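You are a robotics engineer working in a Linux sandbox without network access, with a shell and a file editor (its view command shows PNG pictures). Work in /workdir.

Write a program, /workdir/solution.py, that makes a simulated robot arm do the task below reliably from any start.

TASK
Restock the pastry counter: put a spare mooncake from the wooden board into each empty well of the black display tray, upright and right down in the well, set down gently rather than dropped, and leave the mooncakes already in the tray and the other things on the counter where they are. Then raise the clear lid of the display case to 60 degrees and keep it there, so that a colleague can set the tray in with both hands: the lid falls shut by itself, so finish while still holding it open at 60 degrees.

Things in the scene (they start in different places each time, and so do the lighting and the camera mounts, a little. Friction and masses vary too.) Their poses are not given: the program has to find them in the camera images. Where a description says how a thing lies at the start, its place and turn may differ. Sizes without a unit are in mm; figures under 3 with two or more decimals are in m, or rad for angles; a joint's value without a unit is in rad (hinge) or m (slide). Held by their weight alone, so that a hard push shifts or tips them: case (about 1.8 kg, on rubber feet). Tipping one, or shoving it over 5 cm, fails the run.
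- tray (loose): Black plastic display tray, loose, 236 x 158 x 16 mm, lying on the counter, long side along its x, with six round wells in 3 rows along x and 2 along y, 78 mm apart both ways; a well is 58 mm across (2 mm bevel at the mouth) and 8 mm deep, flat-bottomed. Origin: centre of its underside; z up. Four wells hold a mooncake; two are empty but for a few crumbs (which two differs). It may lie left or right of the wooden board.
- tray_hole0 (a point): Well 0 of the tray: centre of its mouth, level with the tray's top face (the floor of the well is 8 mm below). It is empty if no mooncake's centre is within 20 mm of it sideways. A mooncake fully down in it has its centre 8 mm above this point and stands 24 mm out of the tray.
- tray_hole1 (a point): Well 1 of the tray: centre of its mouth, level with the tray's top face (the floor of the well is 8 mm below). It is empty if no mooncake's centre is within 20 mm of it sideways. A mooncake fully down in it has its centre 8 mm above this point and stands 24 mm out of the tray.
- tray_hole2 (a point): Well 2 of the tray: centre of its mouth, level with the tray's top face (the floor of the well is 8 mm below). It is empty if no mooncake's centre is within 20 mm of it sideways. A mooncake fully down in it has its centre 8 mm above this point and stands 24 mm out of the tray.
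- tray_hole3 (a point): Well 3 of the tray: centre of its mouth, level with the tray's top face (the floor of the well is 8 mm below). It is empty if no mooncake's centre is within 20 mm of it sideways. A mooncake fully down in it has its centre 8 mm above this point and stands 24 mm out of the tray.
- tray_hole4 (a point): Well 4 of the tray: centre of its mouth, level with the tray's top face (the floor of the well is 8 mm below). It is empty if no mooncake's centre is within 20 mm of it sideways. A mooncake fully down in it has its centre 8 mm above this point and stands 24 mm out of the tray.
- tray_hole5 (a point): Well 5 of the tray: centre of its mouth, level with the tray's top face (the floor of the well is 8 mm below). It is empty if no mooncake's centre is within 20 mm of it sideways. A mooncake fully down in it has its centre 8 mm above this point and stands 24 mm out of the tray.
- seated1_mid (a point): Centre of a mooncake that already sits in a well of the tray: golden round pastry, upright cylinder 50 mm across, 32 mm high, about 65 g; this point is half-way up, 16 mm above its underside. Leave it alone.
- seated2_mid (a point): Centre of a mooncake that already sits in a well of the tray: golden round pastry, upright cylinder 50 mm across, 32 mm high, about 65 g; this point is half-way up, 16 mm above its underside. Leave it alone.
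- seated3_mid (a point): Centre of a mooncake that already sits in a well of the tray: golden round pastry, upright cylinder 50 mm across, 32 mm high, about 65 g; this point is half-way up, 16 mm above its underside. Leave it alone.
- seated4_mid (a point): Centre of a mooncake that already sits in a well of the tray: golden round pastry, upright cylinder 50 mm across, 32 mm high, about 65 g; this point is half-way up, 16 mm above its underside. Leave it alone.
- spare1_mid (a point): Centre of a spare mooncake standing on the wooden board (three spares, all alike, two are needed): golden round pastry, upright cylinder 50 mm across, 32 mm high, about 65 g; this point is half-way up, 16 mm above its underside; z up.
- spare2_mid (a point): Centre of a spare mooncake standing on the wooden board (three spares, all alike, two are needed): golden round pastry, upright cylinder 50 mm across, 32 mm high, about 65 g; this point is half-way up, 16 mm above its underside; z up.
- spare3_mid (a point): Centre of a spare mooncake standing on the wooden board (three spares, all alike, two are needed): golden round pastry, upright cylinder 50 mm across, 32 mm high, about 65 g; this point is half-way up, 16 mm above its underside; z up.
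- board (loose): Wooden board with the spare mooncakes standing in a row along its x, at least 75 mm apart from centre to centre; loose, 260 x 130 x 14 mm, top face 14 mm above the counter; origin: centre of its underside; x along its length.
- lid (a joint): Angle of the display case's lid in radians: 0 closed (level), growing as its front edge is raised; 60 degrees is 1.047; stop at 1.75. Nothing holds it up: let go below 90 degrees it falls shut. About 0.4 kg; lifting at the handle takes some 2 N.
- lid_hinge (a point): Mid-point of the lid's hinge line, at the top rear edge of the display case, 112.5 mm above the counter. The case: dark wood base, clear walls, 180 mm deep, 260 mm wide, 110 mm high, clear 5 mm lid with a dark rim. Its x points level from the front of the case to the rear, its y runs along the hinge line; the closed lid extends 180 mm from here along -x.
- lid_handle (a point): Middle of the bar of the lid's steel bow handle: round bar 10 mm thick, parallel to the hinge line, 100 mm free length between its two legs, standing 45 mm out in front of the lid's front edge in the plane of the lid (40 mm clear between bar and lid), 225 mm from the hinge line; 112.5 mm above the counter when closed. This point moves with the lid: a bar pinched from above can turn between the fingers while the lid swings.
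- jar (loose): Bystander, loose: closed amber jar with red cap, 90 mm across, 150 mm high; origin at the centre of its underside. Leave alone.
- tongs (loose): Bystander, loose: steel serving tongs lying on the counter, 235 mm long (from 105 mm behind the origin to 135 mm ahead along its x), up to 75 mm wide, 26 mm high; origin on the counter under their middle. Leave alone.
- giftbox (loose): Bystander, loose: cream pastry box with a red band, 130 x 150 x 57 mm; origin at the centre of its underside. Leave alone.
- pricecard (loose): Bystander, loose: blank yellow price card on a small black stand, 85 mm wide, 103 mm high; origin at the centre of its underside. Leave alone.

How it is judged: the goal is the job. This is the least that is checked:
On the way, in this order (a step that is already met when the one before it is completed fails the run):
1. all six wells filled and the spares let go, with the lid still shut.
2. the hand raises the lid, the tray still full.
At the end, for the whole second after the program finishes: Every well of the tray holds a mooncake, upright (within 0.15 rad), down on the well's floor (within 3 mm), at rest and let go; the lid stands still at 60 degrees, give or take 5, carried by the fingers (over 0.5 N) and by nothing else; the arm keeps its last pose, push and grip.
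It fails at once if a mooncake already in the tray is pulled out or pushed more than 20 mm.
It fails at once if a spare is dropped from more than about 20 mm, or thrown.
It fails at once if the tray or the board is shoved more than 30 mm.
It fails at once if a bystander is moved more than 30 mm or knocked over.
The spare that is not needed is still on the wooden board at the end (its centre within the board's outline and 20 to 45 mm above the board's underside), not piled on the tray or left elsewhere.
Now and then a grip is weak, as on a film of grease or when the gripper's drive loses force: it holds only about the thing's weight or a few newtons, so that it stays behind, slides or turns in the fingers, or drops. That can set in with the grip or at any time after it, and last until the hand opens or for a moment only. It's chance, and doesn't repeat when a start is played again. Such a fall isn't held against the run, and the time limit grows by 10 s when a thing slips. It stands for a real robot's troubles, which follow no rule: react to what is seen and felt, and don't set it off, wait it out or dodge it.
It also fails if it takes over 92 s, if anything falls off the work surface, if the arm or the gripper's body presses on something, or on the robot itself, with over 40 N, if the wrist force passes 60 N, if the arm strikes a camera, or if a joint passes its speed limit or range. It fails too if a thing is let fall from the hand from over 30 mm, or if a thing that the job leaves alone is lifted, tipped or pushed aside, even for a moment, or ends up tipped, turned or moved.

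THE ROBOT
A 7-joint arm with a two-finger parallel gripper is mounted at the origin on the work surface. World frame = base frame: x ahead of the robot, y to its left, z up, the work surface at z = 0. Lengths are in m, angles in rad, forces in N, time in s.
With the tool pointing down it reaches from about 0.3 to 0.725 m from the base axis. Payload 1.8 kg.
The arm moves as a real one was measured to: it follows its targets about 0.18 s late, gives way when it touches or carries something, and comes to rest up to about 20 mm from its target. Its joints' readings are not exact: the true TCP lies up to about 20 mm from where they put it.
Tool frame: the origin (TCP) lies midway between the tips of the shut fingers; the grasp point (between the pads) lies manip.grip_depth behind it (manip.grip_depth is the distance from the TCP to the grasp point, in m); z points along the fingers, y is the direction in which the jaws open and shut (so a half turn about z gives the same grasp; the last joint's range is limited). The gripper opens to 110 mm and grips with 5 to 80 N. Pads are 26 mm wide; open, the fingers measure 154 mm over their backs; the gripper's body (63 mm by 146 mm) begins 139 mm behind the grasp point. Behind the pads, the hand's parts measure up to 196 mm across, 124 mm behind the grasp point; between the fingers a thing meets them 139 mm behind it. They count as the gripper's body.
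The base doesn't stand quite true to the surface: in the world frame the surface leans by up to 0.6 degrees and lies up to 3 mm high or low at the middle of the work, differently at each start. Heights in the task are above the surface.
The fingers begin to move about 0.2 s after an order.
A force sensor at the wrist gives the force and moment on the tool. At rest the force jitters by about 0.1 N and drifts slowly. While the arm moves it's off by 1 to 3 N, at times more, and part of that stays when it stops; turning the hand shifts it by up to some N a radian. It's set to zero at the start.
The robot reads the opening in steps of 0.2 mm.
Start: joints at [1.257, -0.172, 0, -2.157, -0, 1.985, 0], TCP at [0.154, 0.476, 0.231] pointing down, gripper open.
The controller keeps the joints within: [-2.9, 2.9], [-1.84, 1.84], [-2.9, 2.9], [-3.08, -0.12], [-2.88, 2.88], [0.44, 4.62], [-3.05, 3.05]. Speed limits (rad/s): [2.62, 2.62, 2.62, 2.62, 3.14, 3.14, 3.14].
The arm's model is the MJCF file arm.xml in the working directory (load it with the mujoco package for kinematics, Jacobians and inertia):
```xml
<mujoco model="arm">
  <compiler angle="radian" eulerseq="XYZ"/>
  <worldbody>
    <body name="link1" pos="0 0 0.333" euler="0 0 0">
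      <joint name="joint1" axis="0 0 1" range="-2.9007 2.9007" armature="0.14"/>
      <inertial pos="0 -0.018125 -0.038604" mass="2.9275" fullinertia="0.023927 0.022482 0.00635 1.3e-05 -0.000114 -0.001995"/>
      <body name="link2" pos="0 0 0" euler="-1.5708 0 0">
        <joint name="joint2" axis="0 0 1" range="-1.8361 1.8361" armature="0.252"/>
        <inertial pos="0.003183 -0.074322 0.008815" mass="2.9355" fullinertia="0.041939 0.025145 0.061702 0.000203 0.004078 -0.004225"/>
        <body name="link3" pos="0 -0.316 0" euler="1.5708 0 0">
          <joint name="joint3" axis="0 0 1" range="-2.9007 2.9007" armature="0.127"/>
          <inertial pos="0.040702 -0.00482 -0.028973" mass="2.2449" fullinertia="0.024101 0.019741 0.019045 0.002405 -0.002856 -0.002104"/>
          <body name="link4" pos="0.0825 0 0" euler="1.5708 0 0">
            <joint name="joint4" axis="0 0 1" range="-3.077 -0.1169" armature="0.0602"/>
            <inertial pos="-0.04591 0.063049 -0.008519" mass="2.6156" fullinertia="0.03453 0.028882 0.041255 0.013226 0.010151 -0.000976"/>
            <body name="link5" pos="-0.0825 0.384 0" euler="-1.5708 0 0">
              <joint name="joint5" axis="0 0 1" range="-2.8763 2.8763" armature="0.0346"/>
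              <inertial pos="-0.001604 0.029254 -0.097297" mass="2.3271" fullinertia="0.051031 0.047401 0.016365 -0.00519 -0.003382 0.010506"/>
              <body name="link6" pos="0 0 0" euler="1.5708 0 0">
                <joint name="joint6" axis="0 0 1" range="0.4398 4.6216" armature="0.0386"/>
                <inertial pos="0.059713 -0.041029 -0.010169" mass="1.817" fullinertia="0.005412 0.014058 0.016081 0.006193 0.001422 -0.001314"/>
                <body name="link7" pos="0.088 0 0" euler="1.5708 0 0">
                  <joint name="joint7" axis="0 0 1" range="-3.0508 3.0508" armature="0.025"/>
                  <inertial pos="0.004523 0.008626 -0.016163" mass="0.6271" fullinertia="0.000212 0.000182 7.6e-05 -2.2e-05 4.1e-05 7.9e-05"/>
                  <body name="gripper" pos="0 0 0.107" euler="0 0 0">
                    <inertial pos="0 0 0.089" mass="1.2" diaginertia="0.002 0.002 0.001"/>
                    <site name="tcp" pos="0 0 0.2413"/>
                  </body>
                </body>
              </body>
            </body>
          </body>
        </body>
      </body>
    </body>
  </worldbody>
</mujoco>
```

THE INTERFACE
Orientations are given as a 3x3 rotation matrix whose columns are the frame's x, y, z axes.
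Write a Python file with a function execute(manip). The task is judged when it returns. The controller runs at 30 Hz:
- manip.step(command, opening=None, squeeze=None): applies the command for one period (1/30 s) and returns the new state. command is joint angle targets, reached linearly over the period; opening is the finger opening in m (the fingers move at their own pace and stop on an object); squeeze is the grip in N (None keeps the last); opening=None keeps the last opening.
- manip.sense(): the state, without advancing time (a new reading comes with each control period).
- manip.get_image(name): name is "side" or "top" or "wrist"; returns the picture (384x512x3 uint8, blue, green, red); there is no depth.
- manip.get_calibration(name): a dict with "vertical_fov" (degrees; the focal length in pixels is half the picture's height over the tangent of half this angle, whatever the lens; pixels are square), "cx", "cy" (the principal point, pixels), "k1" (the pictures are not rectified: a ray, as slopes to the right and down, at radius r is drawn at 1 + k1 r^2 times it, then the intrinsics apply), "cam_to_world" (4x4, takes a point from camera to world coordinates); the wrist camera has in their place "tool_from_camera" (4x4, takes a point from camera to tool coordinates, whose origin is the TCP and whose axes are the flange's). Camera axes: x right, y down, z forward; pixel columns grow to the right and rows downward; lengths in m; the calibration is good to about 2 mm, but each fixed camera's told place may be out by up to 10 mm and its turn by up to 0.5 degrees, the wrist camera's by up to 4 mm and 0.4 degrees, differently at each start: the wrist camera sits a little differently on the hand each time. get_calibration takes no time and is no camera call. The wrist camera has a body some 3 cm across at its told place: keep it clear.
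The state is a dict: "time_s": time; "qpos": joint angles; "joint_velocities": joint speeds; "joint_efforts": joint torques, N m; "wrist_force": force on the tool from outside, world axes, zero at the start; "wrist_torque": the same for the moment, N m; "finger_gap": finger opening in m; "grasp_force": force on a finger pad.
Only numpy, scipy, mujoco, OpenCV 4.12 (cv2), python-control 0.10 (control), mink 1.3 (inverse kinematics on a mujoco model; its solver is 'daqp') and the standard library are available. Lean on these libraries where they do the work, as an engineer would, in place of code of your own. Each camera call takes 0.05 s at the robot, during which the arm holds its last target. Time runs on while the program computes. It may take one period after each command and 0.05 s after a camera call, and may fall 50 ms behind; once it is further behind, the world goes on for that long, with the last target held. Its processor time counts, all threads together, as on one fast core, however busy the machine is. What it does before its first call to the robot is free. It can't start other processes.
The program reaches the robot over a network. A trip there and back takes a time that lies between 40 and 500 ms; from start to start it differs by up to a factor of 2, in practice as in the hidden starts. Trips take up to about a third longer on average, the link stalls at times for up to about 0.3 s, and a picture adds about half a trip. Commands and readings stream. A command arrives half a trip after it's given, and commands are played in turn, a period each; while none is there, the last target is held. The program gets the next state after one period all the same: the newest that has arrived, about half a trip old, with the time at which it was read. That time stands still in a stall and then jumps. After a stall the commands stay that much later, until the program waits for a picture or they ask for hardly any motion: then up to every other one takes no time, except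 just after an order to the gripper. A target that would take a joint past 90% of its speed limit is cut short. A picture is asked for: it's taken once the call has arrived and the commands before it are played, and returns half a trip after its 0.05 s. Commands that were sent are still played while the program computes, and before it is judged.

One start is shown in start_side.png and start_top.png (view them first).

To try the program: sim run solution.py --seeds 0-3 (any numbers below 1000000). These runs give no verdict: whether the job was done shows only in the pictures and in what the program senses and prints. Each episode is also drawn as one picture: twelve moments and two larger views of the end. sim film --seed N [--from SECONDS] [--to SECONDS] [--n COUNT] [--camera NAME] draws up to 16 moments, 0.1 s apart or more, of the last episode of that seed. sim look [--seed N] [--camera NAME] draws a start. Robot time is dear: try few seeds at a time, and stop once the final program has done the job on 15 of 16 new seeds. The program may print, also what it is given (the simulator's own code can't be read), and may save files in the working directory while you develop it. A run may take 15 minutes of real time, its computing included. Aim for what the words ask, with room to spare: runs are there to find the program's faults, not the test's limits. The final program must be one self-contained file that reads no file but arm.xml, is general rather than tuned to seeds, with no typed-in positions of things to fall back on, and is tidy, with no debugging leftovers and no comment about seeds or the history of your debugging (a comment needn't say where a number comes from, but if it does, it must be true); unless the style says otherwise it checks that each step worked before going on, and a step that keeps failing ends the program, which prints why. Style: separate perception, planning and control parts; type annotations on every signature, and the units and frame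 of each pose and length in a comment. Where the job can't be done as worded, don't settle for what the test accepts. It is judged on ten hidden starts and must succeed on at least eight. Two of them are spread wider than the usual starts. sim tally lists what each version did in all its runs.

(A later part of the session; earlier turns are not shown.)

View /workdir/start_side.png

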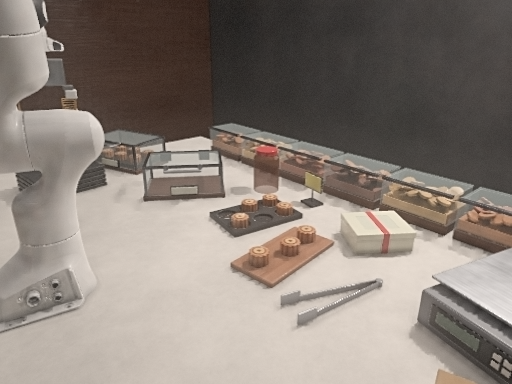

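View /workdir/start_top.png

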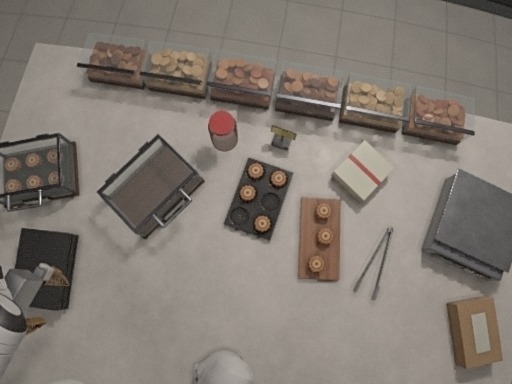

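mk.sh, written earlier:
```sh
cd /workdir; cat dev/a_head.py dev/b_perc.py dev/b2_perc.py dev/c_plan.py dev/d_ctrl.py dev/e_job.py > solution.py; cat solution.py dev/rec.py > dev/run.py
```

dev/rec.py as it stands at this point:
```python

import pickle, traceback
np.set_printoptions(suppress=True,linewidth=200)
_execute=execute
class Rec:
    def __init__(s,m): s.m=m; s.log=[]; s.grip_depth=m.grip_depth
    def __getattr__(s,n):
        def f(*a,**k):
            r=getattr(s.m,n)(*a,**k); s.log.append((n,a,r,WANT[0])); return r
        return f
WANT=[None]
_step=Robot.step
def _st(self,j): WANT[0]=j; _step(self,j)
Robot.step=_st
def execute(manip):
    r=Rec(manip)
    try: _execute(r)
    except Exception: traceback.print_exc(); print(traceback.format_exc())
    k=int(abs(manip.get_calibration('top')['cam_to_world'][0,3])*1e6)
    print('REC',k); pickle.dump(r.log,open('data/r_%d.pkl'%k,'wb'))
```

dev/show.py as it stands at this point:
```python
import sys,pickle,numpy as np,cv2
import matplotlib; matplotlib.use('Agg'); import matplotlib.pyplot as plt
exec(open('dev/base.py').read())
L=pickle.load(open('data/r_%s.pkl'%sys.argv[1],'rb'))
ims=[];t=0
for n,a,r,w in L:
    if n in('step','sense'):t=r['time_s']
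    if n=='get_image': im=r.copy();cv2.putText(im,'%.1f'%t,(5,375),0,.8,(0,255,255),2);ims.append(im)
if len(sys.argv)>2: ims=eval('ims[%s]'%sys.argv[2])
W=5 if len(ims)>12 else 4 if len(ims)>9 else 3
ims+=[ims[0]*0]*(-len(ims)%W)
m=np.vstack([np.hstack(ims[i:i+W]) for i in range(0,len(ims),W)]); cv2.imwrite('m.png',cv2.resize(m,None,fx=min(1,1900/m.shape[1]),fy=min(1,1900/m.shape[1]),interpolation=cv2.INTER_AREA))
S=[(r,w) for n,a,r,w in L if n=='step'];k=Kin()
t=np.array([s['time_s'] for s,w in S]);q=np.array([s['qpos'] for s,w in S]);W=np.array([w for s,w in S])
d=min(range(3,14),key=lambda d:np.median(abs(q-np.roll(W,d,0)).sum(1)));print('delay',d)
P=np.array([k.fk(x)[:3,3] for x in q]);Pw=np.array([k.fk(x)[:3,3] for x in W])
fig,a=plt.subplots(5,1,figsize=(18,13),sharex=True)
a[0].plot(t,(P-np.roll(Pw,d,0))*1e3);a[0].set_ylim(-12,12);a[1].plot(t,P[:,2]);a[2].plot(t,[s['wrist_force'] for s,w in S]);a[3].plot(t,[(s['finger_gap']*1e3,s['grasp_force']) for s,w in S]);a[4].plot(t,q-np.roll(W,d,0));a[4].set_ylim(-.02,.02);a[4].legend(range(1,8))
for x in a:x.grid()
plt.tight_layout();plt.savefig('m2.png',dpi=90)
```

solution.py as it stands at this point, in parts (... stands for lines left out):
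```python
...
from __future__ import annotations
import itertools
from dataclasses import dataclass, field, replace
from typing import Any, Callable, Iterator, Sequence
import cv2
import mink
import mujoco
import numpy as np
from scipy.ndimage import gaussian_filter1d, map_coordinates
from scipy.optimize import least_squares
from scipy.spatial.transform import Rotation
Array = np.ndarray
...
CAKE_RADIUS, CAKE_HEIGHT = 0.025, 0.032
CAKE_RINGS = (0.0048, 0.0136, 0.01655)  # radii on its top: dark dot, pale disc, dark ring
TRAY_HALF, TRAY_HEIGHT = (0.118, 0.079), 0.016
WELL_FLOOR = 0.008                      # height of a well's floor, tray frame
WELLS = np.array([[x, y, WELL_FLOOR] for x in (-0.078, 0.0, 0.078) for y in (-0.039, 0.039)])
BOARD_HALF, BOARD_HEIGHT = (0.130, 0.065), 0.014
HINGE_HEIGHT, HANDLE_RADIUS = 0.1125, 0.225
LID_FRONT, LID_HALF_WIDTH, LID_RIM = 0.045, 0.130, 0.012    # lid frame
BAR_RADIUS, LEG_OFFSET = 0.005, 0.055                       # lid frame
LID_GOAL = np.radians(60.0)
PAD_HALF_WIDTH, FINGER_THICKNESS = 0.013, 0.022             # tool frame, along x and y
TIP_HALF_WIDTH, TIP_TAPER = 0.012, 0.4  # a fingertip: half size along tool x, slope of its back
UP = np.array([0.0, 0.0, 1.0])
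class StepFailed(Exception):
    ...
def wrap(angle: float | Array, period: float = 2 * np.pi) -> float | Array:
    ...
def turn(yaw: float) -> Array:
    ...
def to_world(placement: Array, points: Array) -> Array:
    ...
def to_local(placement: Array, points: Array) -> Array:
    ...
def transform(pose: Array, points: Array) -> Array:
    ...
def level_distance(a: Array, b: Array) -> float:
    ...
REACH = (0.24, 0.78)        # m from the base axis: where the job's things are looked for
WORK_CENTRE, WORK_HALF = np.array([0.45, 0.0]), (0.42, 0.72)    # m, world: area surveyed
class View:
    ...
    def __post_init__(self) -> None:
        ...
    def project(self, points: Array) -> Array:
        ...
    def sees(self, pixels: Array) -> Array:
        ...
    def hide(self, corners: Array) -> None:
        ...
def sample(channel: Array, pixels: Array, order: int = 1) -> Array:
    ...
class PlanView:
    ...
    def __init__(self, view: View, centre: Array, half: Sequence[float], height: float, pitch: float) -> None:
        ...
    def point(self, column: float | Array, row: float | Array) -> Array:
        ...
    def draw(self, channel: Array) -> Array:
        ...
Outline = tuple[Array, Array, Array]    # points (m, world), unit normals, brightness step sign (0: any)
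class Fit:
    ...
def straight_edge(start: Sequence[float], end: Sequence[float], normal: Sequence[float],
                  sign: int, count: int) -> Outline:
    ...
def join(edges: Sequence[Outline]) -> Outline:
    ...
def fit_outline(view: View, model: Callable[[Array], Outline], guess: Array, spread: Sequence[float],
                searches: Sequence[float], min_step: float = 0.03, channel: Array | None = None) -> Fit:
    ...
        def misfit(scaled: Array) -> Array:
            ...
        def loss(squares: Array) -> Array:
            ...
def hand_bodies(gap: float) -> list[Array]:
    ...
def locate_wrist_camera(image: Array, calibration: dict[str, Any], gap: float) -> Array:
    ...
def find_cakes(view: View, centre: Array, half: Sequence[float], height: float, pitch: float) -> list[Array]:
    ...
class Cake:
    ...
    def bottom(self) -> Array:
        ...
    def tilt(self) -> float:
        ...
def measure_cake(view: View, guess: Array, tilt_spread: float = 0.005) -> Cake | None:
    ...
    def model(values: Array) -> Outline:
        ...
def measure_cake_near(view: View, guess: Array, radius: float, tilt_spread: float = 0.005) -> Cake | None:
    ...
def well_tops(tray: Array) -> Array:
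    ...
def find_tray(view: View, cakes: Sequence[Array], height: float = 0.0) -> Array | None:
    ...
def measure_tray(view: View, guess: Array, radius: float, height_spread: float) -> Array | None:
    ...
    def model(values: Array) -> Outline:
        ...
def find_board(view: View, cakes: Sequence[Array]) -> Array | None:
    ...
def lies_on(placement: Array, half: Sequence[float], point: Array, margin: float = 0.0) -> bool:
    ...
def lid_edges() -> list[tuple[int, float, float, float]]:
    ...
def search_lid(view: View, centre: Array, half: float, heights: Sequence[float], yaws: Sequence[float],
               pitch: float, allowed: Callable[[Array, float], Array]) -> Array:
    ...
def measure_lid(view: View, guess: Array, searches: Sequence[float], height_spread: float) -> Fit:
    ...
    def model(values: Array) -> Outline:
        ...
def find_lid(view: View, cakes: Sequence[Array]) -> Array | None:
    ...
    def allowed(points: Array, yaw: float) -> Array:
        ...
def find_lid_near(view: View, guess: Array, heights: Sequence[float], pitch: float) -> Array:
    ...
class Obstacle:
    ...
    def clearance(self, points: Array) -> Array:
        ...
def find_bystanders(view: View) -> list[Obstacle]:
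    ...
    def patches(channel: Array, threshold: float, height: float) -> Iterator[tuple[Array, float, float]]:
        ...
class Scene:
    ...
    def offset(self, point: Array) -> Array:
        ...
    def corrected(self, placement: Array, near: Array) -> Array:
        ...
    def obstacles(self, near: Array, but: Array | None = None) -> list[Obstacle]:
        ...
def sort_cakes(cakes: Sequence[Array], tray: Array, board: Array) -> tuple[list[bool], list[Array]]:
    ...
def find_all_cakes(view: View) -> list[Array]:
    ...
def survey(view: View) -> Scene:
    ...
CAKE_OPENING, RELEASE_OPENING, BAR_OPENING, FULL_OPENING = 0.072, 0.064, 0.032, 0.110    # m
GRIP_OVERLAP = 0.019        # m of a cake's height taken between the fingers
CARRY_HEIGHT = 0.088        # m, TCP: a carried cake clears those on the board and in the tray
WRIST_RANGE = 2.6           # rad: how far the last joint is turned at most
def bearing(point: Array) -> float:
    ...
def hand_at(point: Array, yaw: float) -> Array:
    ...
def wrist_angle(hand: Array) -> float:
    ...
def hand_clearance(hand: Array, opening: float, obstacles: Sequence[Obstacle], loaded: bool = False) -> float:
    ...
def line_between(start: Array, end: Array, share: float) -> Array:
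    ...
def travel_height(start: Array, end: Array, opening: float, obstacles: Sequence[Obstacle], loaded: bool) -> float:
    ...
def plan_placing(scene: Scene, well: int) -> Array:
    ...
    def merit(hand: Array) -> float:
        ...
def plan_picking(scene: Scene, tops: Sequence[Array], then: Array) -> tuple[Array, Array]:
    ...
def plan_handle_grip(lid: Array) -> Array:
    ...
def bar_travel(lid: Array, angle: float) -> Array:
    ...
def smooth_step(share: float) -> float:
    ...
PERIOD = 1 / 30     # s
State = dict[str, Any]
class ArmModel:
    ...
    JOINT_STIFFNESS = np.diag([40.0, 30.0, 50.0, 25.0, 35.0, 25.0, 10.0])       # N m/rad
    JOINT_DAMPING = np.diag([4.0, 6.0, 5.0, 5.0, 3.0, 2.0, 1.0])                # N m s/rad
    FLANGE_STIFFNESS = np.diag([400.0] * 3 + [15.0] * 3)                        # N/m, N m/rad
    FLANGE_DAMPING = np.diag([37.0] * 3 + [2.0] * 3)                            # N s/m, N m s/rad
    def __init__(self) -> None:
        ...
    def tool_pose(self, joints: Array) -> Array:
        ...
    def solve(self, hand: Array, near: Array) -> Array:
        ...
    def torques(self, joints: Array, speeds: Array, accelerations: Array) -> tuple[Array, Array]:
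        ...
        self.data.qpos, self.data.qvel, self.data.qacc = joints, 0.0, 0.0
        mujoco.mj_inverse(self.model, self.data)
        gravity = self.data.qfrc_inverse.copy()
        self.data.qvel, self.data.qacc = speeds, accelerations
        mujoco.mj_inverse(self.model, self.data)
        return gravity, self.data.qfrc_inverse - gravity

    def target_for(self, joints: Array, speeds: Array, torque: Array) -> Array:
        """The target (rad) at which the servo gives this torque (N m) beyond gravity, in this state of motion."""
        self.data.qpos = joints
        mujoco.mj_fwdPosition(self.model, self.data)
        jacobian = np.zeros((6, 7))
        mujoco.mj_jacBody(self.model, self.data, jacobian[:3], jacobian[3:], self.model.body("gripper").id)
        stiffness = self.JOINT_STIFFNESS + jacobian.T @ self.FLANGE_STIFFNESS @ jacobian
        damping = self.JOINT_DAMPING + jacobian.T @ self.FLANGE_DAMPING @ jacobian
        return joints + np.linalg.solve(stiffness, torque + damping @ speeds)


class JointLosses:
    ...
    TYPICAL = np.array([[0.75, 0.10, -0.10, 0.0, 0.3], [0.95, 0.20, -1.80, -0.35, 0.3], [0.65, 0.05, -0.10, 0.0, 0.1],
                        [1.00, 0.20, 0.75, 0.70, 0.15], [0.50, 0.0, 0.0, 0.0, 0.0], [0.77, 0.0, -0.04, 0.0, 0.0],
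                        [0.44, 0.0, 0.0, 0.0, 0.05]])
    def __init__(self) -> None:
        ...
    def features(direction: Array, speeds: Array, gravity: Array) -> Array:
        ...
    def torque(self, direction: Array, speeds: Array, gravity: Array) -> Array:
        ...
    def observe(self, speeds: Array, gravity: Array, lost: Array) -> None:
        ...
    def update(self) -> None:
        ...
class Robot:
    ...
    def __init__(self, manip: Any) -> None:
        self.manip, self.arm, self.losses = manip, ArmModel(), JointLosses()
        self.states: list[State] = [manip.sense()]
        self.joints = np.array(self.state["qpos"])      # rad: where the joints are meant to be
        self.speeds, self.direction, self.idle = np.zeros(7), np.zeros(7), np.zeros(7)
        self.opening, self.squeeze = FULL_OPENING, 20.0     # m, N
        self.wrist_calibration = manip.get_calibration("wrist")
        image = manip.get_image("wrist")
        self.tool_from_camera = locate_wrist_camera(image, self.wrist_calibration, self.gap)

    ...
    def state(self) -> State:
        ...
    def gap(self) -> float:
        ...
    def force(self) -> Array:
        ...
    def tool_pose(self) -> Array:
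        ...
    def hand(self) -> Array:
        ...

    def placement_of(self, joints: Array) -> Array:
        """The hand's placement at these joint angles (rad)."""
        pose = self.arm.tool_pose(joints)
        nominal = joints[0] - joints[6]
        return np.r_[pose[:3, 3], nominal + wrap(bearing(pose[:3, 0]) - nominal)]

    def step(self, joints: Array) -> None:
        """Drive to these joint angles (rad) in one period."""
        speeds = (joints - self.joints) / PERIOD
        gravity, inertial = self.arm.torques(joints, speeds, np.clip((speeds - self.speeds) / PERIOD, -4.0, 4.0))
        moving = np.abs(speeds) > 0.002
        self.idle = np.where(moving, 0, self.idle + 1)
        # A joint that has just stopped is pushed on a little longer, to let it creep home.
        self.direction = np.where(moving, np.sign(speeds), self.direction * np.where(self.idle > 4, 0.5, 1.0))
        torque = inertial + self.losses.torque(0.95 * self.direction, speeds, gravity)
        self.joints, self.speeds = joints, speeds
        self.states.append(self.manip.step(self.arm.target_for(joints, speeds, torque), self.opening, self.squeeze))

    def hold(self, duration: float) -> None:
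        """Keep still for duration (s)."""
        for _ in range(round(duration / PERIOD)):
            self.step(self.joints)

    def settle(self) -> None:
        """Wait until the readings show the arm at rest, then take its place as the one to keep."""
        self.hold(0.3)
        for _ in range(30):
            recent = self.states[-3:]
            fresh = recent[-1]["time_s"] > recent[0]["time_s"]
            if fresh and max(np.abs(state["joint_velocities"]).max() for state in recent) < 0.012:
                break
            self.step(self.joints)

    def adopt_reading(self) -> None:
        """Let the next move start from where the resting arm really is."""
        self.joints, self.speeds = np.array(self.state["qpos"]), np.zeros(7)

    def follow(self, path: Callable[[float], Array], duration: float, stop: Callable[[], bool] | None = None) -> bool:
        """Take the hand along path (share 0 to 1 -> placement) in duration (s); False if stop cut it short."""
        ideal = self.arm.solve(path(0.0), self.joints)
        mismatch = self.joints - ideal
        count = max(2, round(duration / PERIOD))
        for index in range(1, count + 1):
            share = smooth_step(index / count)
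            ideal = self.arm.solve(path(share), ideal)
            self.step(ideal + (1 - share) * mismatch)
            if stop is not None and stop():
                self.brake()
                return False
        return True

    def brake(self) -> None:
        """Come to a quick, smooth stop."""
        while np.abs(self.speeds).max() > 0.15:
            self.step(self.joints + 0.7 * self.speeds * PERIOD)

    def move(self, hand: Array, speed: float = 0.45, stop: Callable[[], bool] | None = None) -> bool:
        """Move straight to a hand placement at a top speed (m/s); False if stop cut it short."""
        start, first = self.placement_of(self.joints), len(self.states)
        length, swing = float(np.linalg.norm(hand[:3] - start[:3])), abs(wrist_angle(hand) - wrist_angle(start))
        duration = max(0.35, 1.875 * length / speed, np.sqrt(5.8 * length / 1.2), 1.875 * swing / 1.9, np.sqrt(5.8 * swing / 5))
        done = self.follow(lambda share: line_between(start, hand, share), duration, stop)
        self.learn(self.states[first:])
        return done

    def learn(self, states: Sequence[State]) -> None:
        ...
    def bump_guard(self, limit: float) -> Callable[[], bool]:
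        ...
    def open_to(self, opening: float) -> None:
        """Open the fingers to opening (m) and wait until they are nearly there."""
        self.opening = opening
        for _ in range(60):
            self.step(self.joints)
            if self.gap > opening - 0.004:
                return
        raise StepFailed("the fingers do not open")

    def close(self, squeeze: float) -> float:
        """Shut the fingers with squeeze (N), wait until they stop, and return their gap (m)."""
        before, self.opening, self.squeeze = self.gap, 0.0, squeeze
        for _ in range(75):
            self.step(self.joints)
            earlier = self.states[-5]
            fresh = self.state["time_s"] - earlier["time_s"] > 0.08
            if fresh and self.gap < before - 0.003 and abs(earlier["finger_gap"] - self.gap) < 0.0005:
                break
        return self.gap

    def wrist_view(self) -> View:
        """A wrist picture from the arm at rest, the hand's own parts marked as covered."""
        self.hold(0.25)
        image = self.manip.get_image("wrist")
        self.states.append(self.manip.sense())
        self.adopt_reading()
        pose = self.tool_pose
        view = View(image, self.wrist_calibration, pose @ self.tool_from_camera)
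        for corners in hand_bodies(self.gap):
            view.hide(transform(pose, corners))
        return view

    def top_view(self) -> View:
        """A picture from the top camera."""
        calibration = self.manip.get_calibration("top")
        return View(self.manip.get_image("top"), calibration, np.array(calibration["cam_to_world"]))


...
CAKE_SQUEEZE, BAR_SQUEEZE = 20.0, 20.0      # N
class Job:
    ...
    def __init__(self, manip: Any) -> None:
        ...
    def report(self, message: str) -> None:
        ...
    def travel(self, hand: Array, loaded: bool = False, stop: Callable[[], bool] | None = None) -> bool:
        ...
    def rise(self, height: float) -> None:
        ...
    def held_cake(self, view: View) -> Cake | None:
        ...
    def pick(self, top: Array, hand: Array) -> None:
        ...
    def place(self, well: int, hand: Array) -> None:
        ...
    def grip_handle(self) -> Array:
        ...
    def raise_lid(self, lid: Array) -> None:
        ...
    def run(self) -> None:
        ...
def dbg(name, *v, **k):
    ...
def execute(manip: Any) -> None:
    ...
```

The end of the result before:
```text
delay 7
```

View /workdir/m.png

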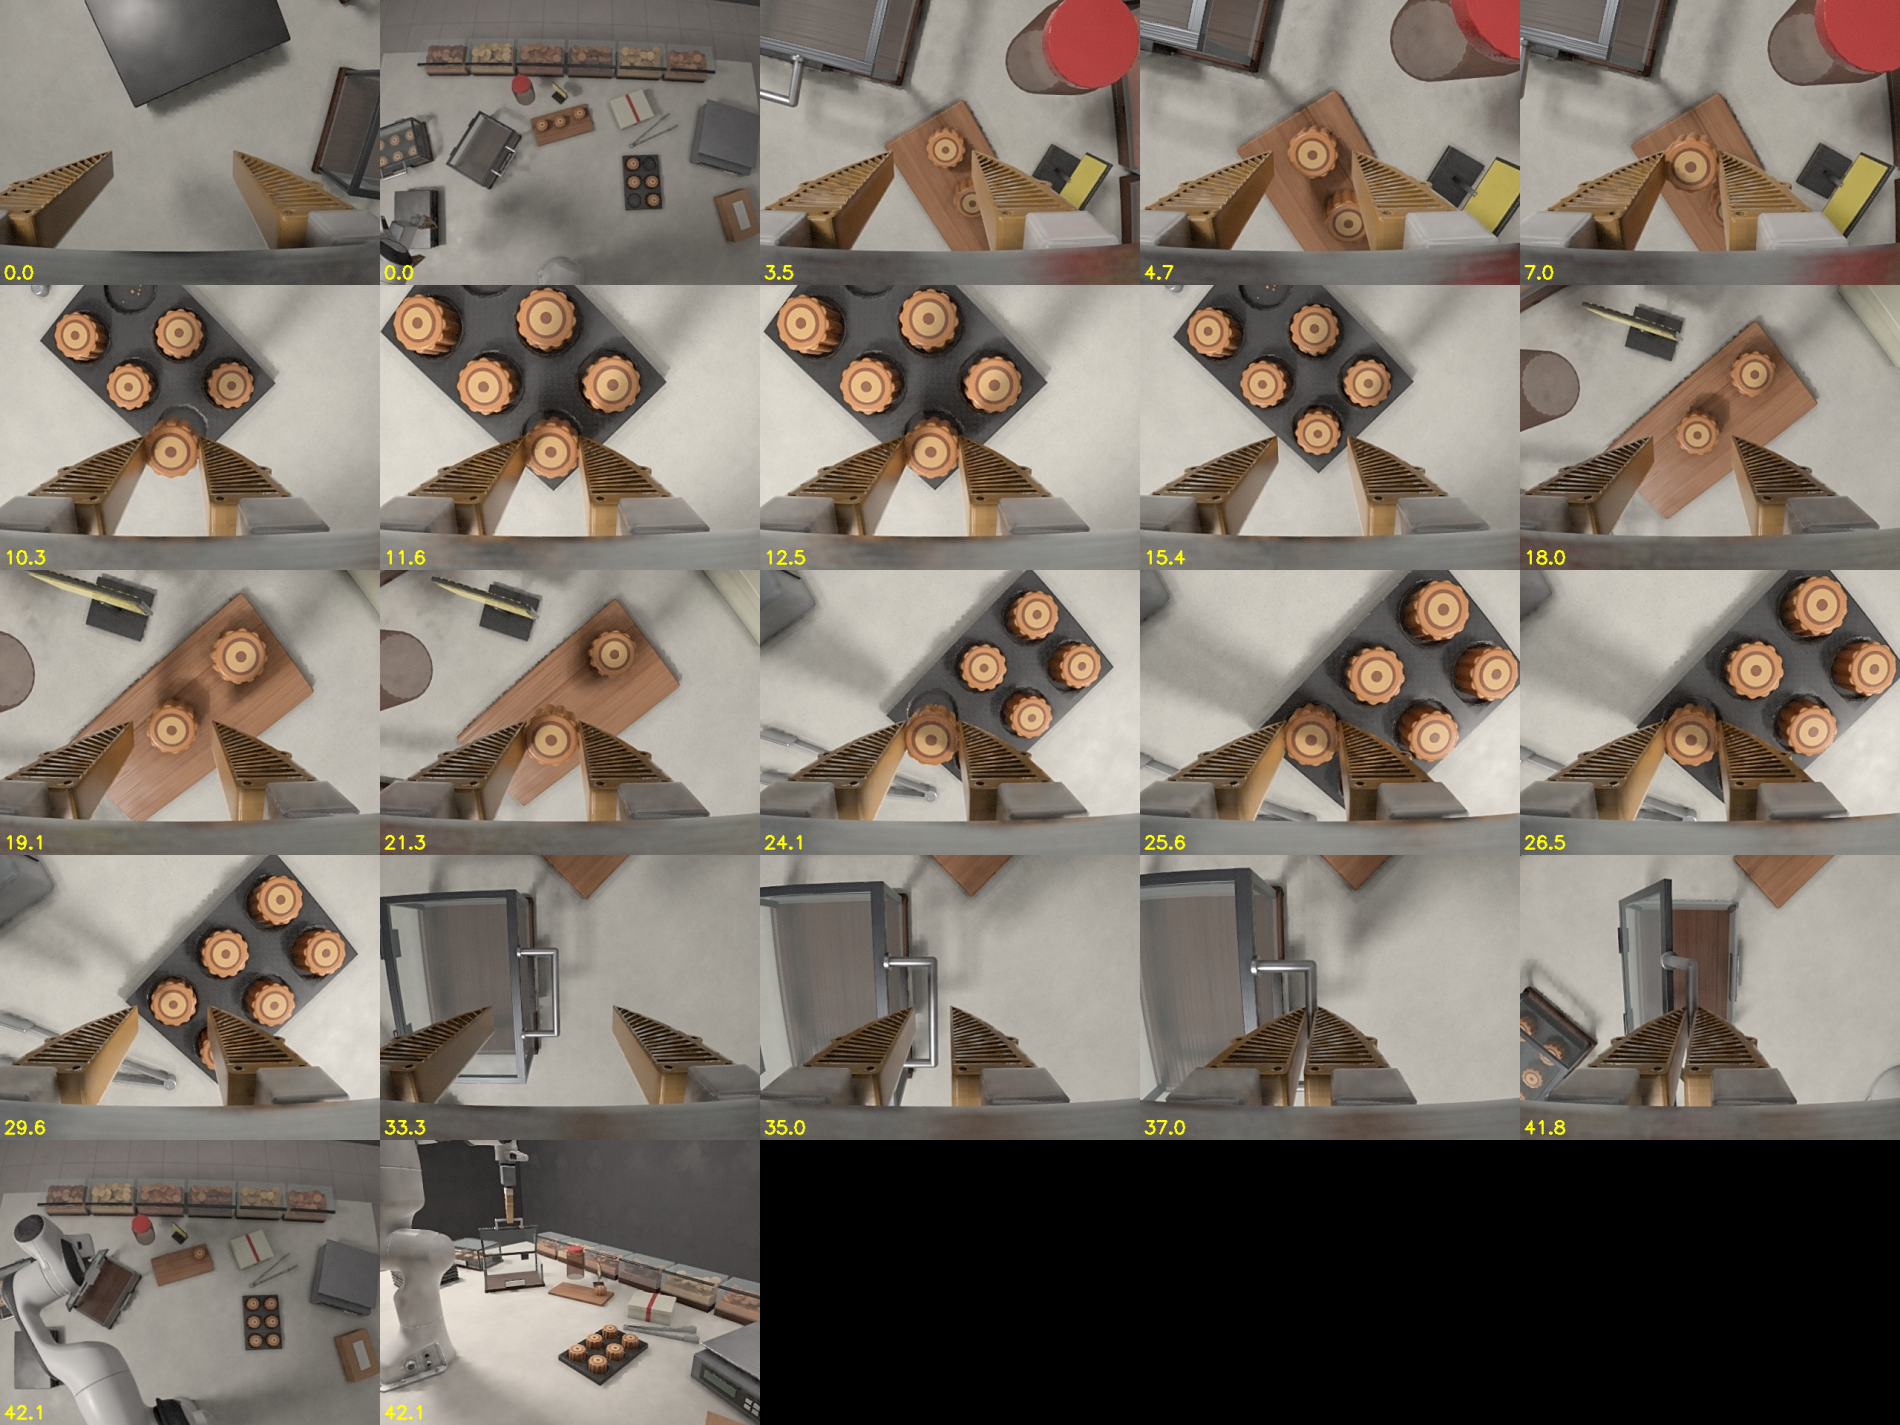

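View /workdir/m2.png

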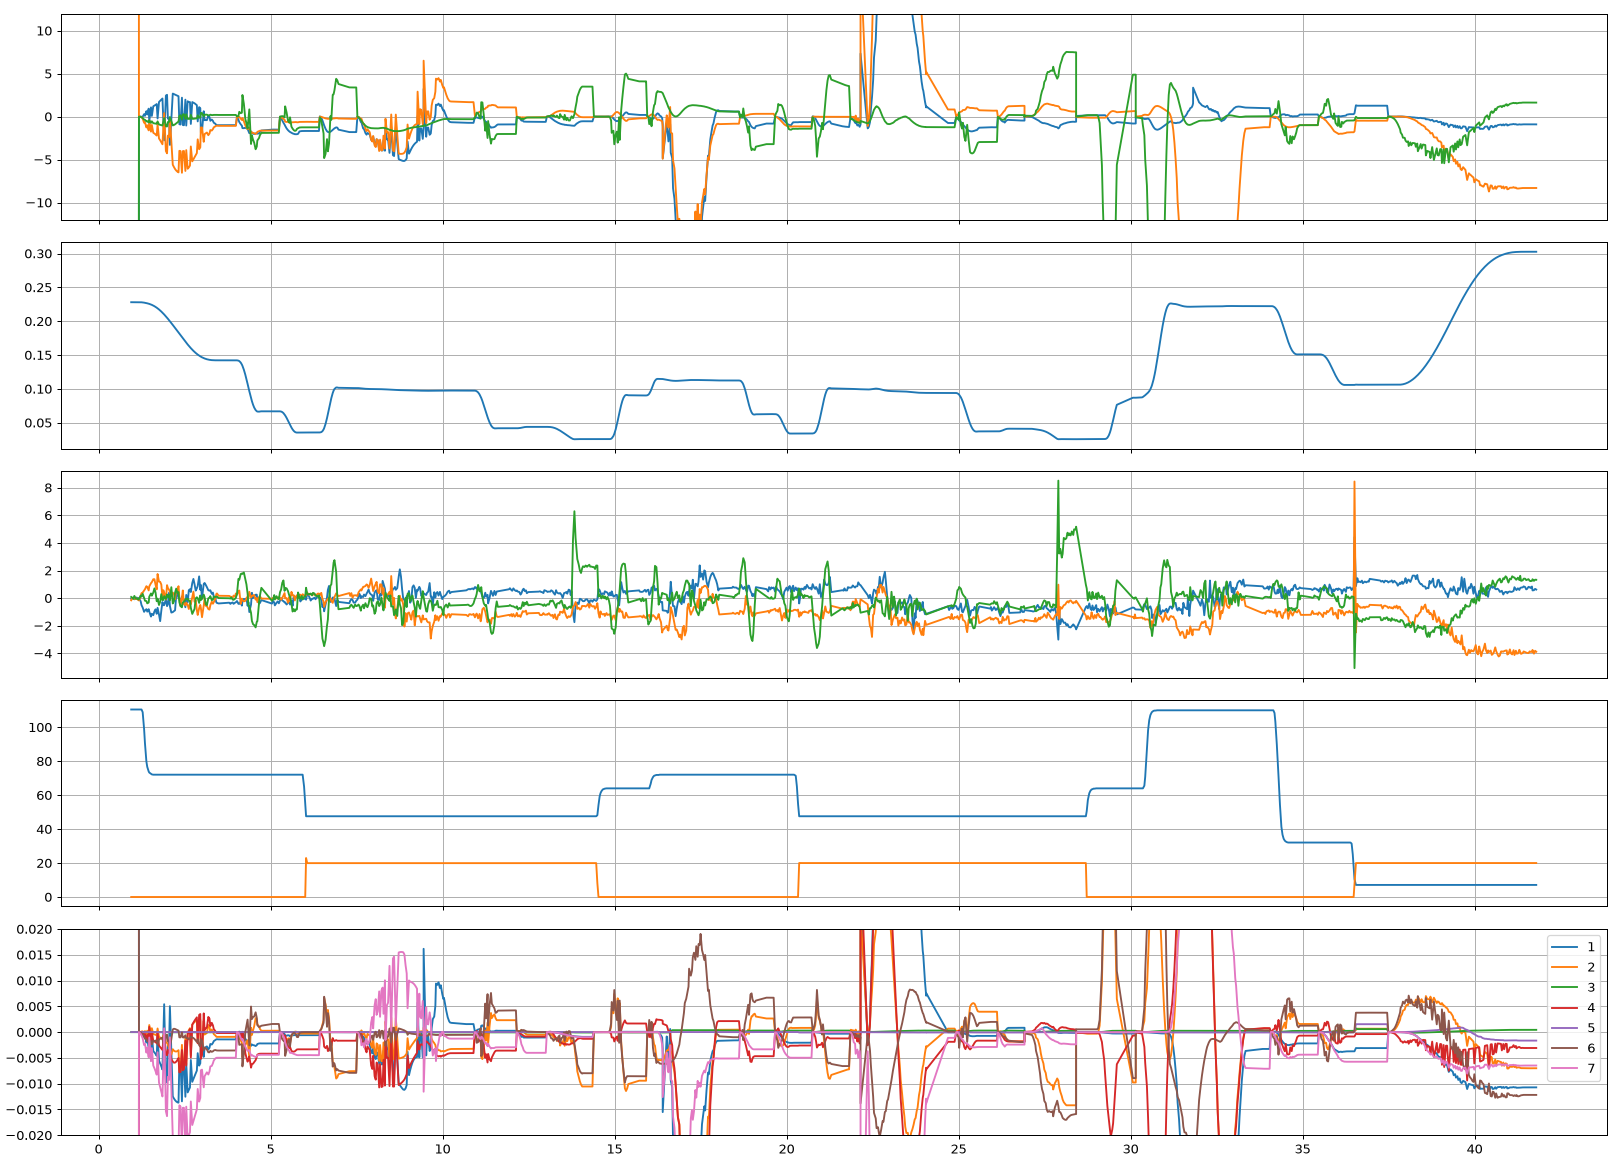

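```bash
cd /workdir; python - <<'E'
s=open('dev/d_ctrl.py').read()
a=s.index("    def step(self, joints"); b=s.index("        moving = np.abs(speeds)")
s=s[:a]+'''    def step(self, joints: Array, ahead: Array) -> None:
        """Drive to these joint angles (rad) in one period, on the way to the angles ahead one period later."""
        speeds = (ahead - self.joints) / (2 * PERIOD)
        accelerations = np.clip((ahead - 2 * joints + self.joints) / PERIOD ** 2, -4.0, 4.0)
        gravity, inertial = self.arm.torques(joints, speeds, accelerations)
'''+s[b:]
s=s.replace('''        self.states.append(self.manip.step(self.arm.target_for(joints, speeds, torque), self.opening, self.squeeze))
''','''        target = self.arm.target_for(joints, speeds, torque, self.push)
        self.states.append(self.manip.step(target, self.opening, self.squeeze))
''')
s=s.replace("self.step(self.joints)","self.step(self.joints, self.joints)")
s=s.replace('''            self.step(self.joints + 0.7 * self.speeds * PERIOD)''','''            change = 0.8 * self.speeds * PERIOD
            self.step(self.joints + change, self.joints + 1.8 * change)''')
a=s.index("        for index in range(1, count + 1):"); b=s.index("            if stop is not None and stop()")
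s=s[:a]+'''        ahead = self.joints
        for index in range(1, count + 2):
            share = smooth_step(min(1.0, index / count))
            ideal = self.arm.solve(path(share), ideal)
            joints, ahead = ahead, ideal + (1 - share) * mismatch
            self.step(joints, ahead)
'''+s[b:]
s=s.replace('''    def target_for(self, joints: Array, speeds: Array, torque: Array) -> Array:
        """The target (rad) at which the servo gives this torque (N m) beyond gravity, in this state of motion."""''','''    def target_for(self, joints: Array, speeds: Array, torque: Array, push: Array) -> Array:
        """The target (rad) at which the moving arm gets this torque (N m) and pushes with the TCP (N, world)."""''')
s=s.replace('''        jacobian = np.zeros((6, 7))
''','''        jacobian, at_tcp = np.zeros((6, 7)), np.zeros((3, 7))
        mujoco.mj_jacSite(self.model, self.data, at_tcp, None, self.model.site("tcp").id)
''').replace("torque + damping @ speeds)","torque + damping @ speeds + at_tcp.T @ push)")
s=s.replace('''        self.opening, self.squeeze = FULL''','''        self.push = np.zeros(3)                         # N, world: force the hand is to exert
        self.opening, self.squeeze = FULL''')
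s=s.replace("np.sqrt(5.8 * length / 1.2)","np.sqrt(5.8 * length / 1.0)")
a=s.index("    def settle(self)"); b=s.index("    def adopt_reading")
s=s[:a]+'''    def settle(self, least: float = 0.3) -> None:
        """Wait for least (s), and then until a fresh reading shows the arm at rest."""
        self.hold(least)
        for _ in range(30):
            if self.state["time_s"] > self.states[-3]["time_s"] and np.abs(self.state["joint_velocities"]).max() < 0.012:
                break
            self.hold(PERIOD)

'''+s[b:]
s=s.replace('''        self.states.append(self.manip.sense())
        self.adopt_reading()
''','''        self.states.append(self.manip.sense())
        self.settle(0.0)
        self.adopt_reading()
''')
s=s.replace('''        for _ in range(60):
            self.step(self.joints, self.joints)''','''        for _ in range(60):
            self.hold(PERIOD)''').replace('''        for _ in range(75):
            self.step(self.joints, self.joints)''','''        for _ in range(75):
            self.hold(PERIOD)''')
s=s.replace('''        return View(self.manip.get_image("top"), calibration, np.array(calibration["cam_to_world"]))''','''        view = View(self.manip.get_image("top"), calibration, np.array(calibration["cam_to_world"]))
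        view.hide(transform(self.tool_pose, np.array(list(itertools.product((-0.05, 0.05), (-0.11, 0.11), (-0.15, 0.03))))))
        return view''').replace('"""A picture from the top camera."""','"""A picture from the top camera, the hand marked as covering it."""')
open('dev/d_ctrl.py','w').write(s)
s=open('dev/rec.py').read()
s=s.replace("def _st(self,j): WANT[0]=j; _step(self,j)","def _st(self,j,a): WANT[0]=j; _step(self,j,a)")
open('dev/rec.py','w').write(s)
E
cat > dev/views.py <<'E'
import sys,pickle,time,glob
exec(open('solution.py').read())
np.set_printoptions(precision=1,suppress=True,linewidth=200)
AM=ArmModel()
def load(k):
    L=pickle.load(open('data/r_%s.pkl'%k,'rb')); cal={a[0]:r for n,a,r,w in L if n=='get_calibration'}; V=[];TC=None;last=L[0][2]
    for i,(n,a,r,w) in enumerate(L):
        if n in('step','sense'): last=r
        if n!='get_image':continue
        if a[0]!='wrist':
            if a[0] in cal: v=View(r,cal[a[0]],cal[a[0]]['cam_to_world']); v.name=a[0]; v.t=last['time_s']; V.append(v)
            continue
        if TC is None: TC=locate_wrist_camera(r,cal['wrist'],.110442); continue
        s=L[i+1][2]; T=AM.tool_pose(s['qpos']); v=View(r,cal['wrist'],T@TC); v.T=T; v.s=s; v.name='wrist'; v.t=s['time_s']
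        for b in hand_bodies(s['finger_gap']): v.hide(transform(T,b))
        V.append(v)
    return V
def dots(im,v,P,c,f=1):
    for p in v.project(np.array(P).reshape(-1,3)): cv2.circle(im,tuple(((p+.5)*f).astype(int).tolist()),1,c,-1)
E
cat > dev/t4.py <<'E'
exec(open('dev/views.py').read())
V=load(sys.argv[1]); sc=survey(V[0])
for v in V[1:]:
    if v.name!='wrist' or not lies_on(sc.tray,TRAY_HALF,v.T[:3,3],.02):continue
    t=measure_tray(v,sc.tray+[0,0,.005,0],.044,.02); print(round(v.t,1),v.T[2,3].round(3),t[:3]*1e3,end=' ')
    for w in well_tops(t):
        c=measure_cake(v,w)
        print('-' if c is None else (c.top-w)*1e3,end='')
    print()
v=[v for v in V if v.name=='wrist'][-1]
cv2.imwrite('m.png',cv2.resize(v.image[10:260,130:330],None,fx=4,fy=4,interpolation=cv2.INTER_CUBIC))
E
sh dev/mk.sh; python dev/t4.py 309805
```

View /workdir/m.png

```text
10.6 0.098 [ 391.3 -353.6    7.2] [-1.3  1.1  0. ]-[-0.8  1.1  0.7][-0.3  2.1 -1.3]-[ 1.   1.4 -1.4]
11.9 0.042 [ 392.4 -351.3    7.1] [-1.4  1.1  0.3][-1.9 -1.  15.8][-0.9  1.1  0.6][-0.5  2.1 -1.1]-[ 0.7  1.4 -0.8]
12.8 0.044 [ 392.4 -351.3    7.2] [-1.3  1.1  0.2]-[-0.9  1.1  0.4][-0.5  2.1 -1. ]-[ 0.7  1.4 -0.9]
15.7 0.09 [ 391.4 -353.2    7. ] [-1.3  1.2  0.6][-1.5 -0.4 -1.4][-0.8  1.1  0.5][-0.3  2.2 -1.4]-[ 1.1  1.5 -1.7]
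24.7 0.094 [ 392.1 -357.     3.8] [-1.4  1.7  1.3][-1.6  0.1 -1. ][-0.9  1.8  1.4][-0.5  3.2 -1.5]--
25.9 0.037 [ 393.3 -354.8    4.2] [-2.6  2.2  1. ][-2.3  0.7 -1.5][-2.1  1.8  1. ][-1.1  2.5 -0.6][-3.4 -1.9 12.8]-
26.8 0.041 [ 393.2 -354.8    4.4] [-2.4  1.7  0.7][-2.4  0.3 -1.7][-1.8  1.6  1.1][-1.1  2.6 -0.9]--
30.0 0.087 [ 392.8 -356.7    4.2] [-2.3  1.9  0.7][-2.2  0.5 -1.6][-1.6  1.8  0.9][-1.   3.1 -1.8][-2.2  0.4  1.6]-
```

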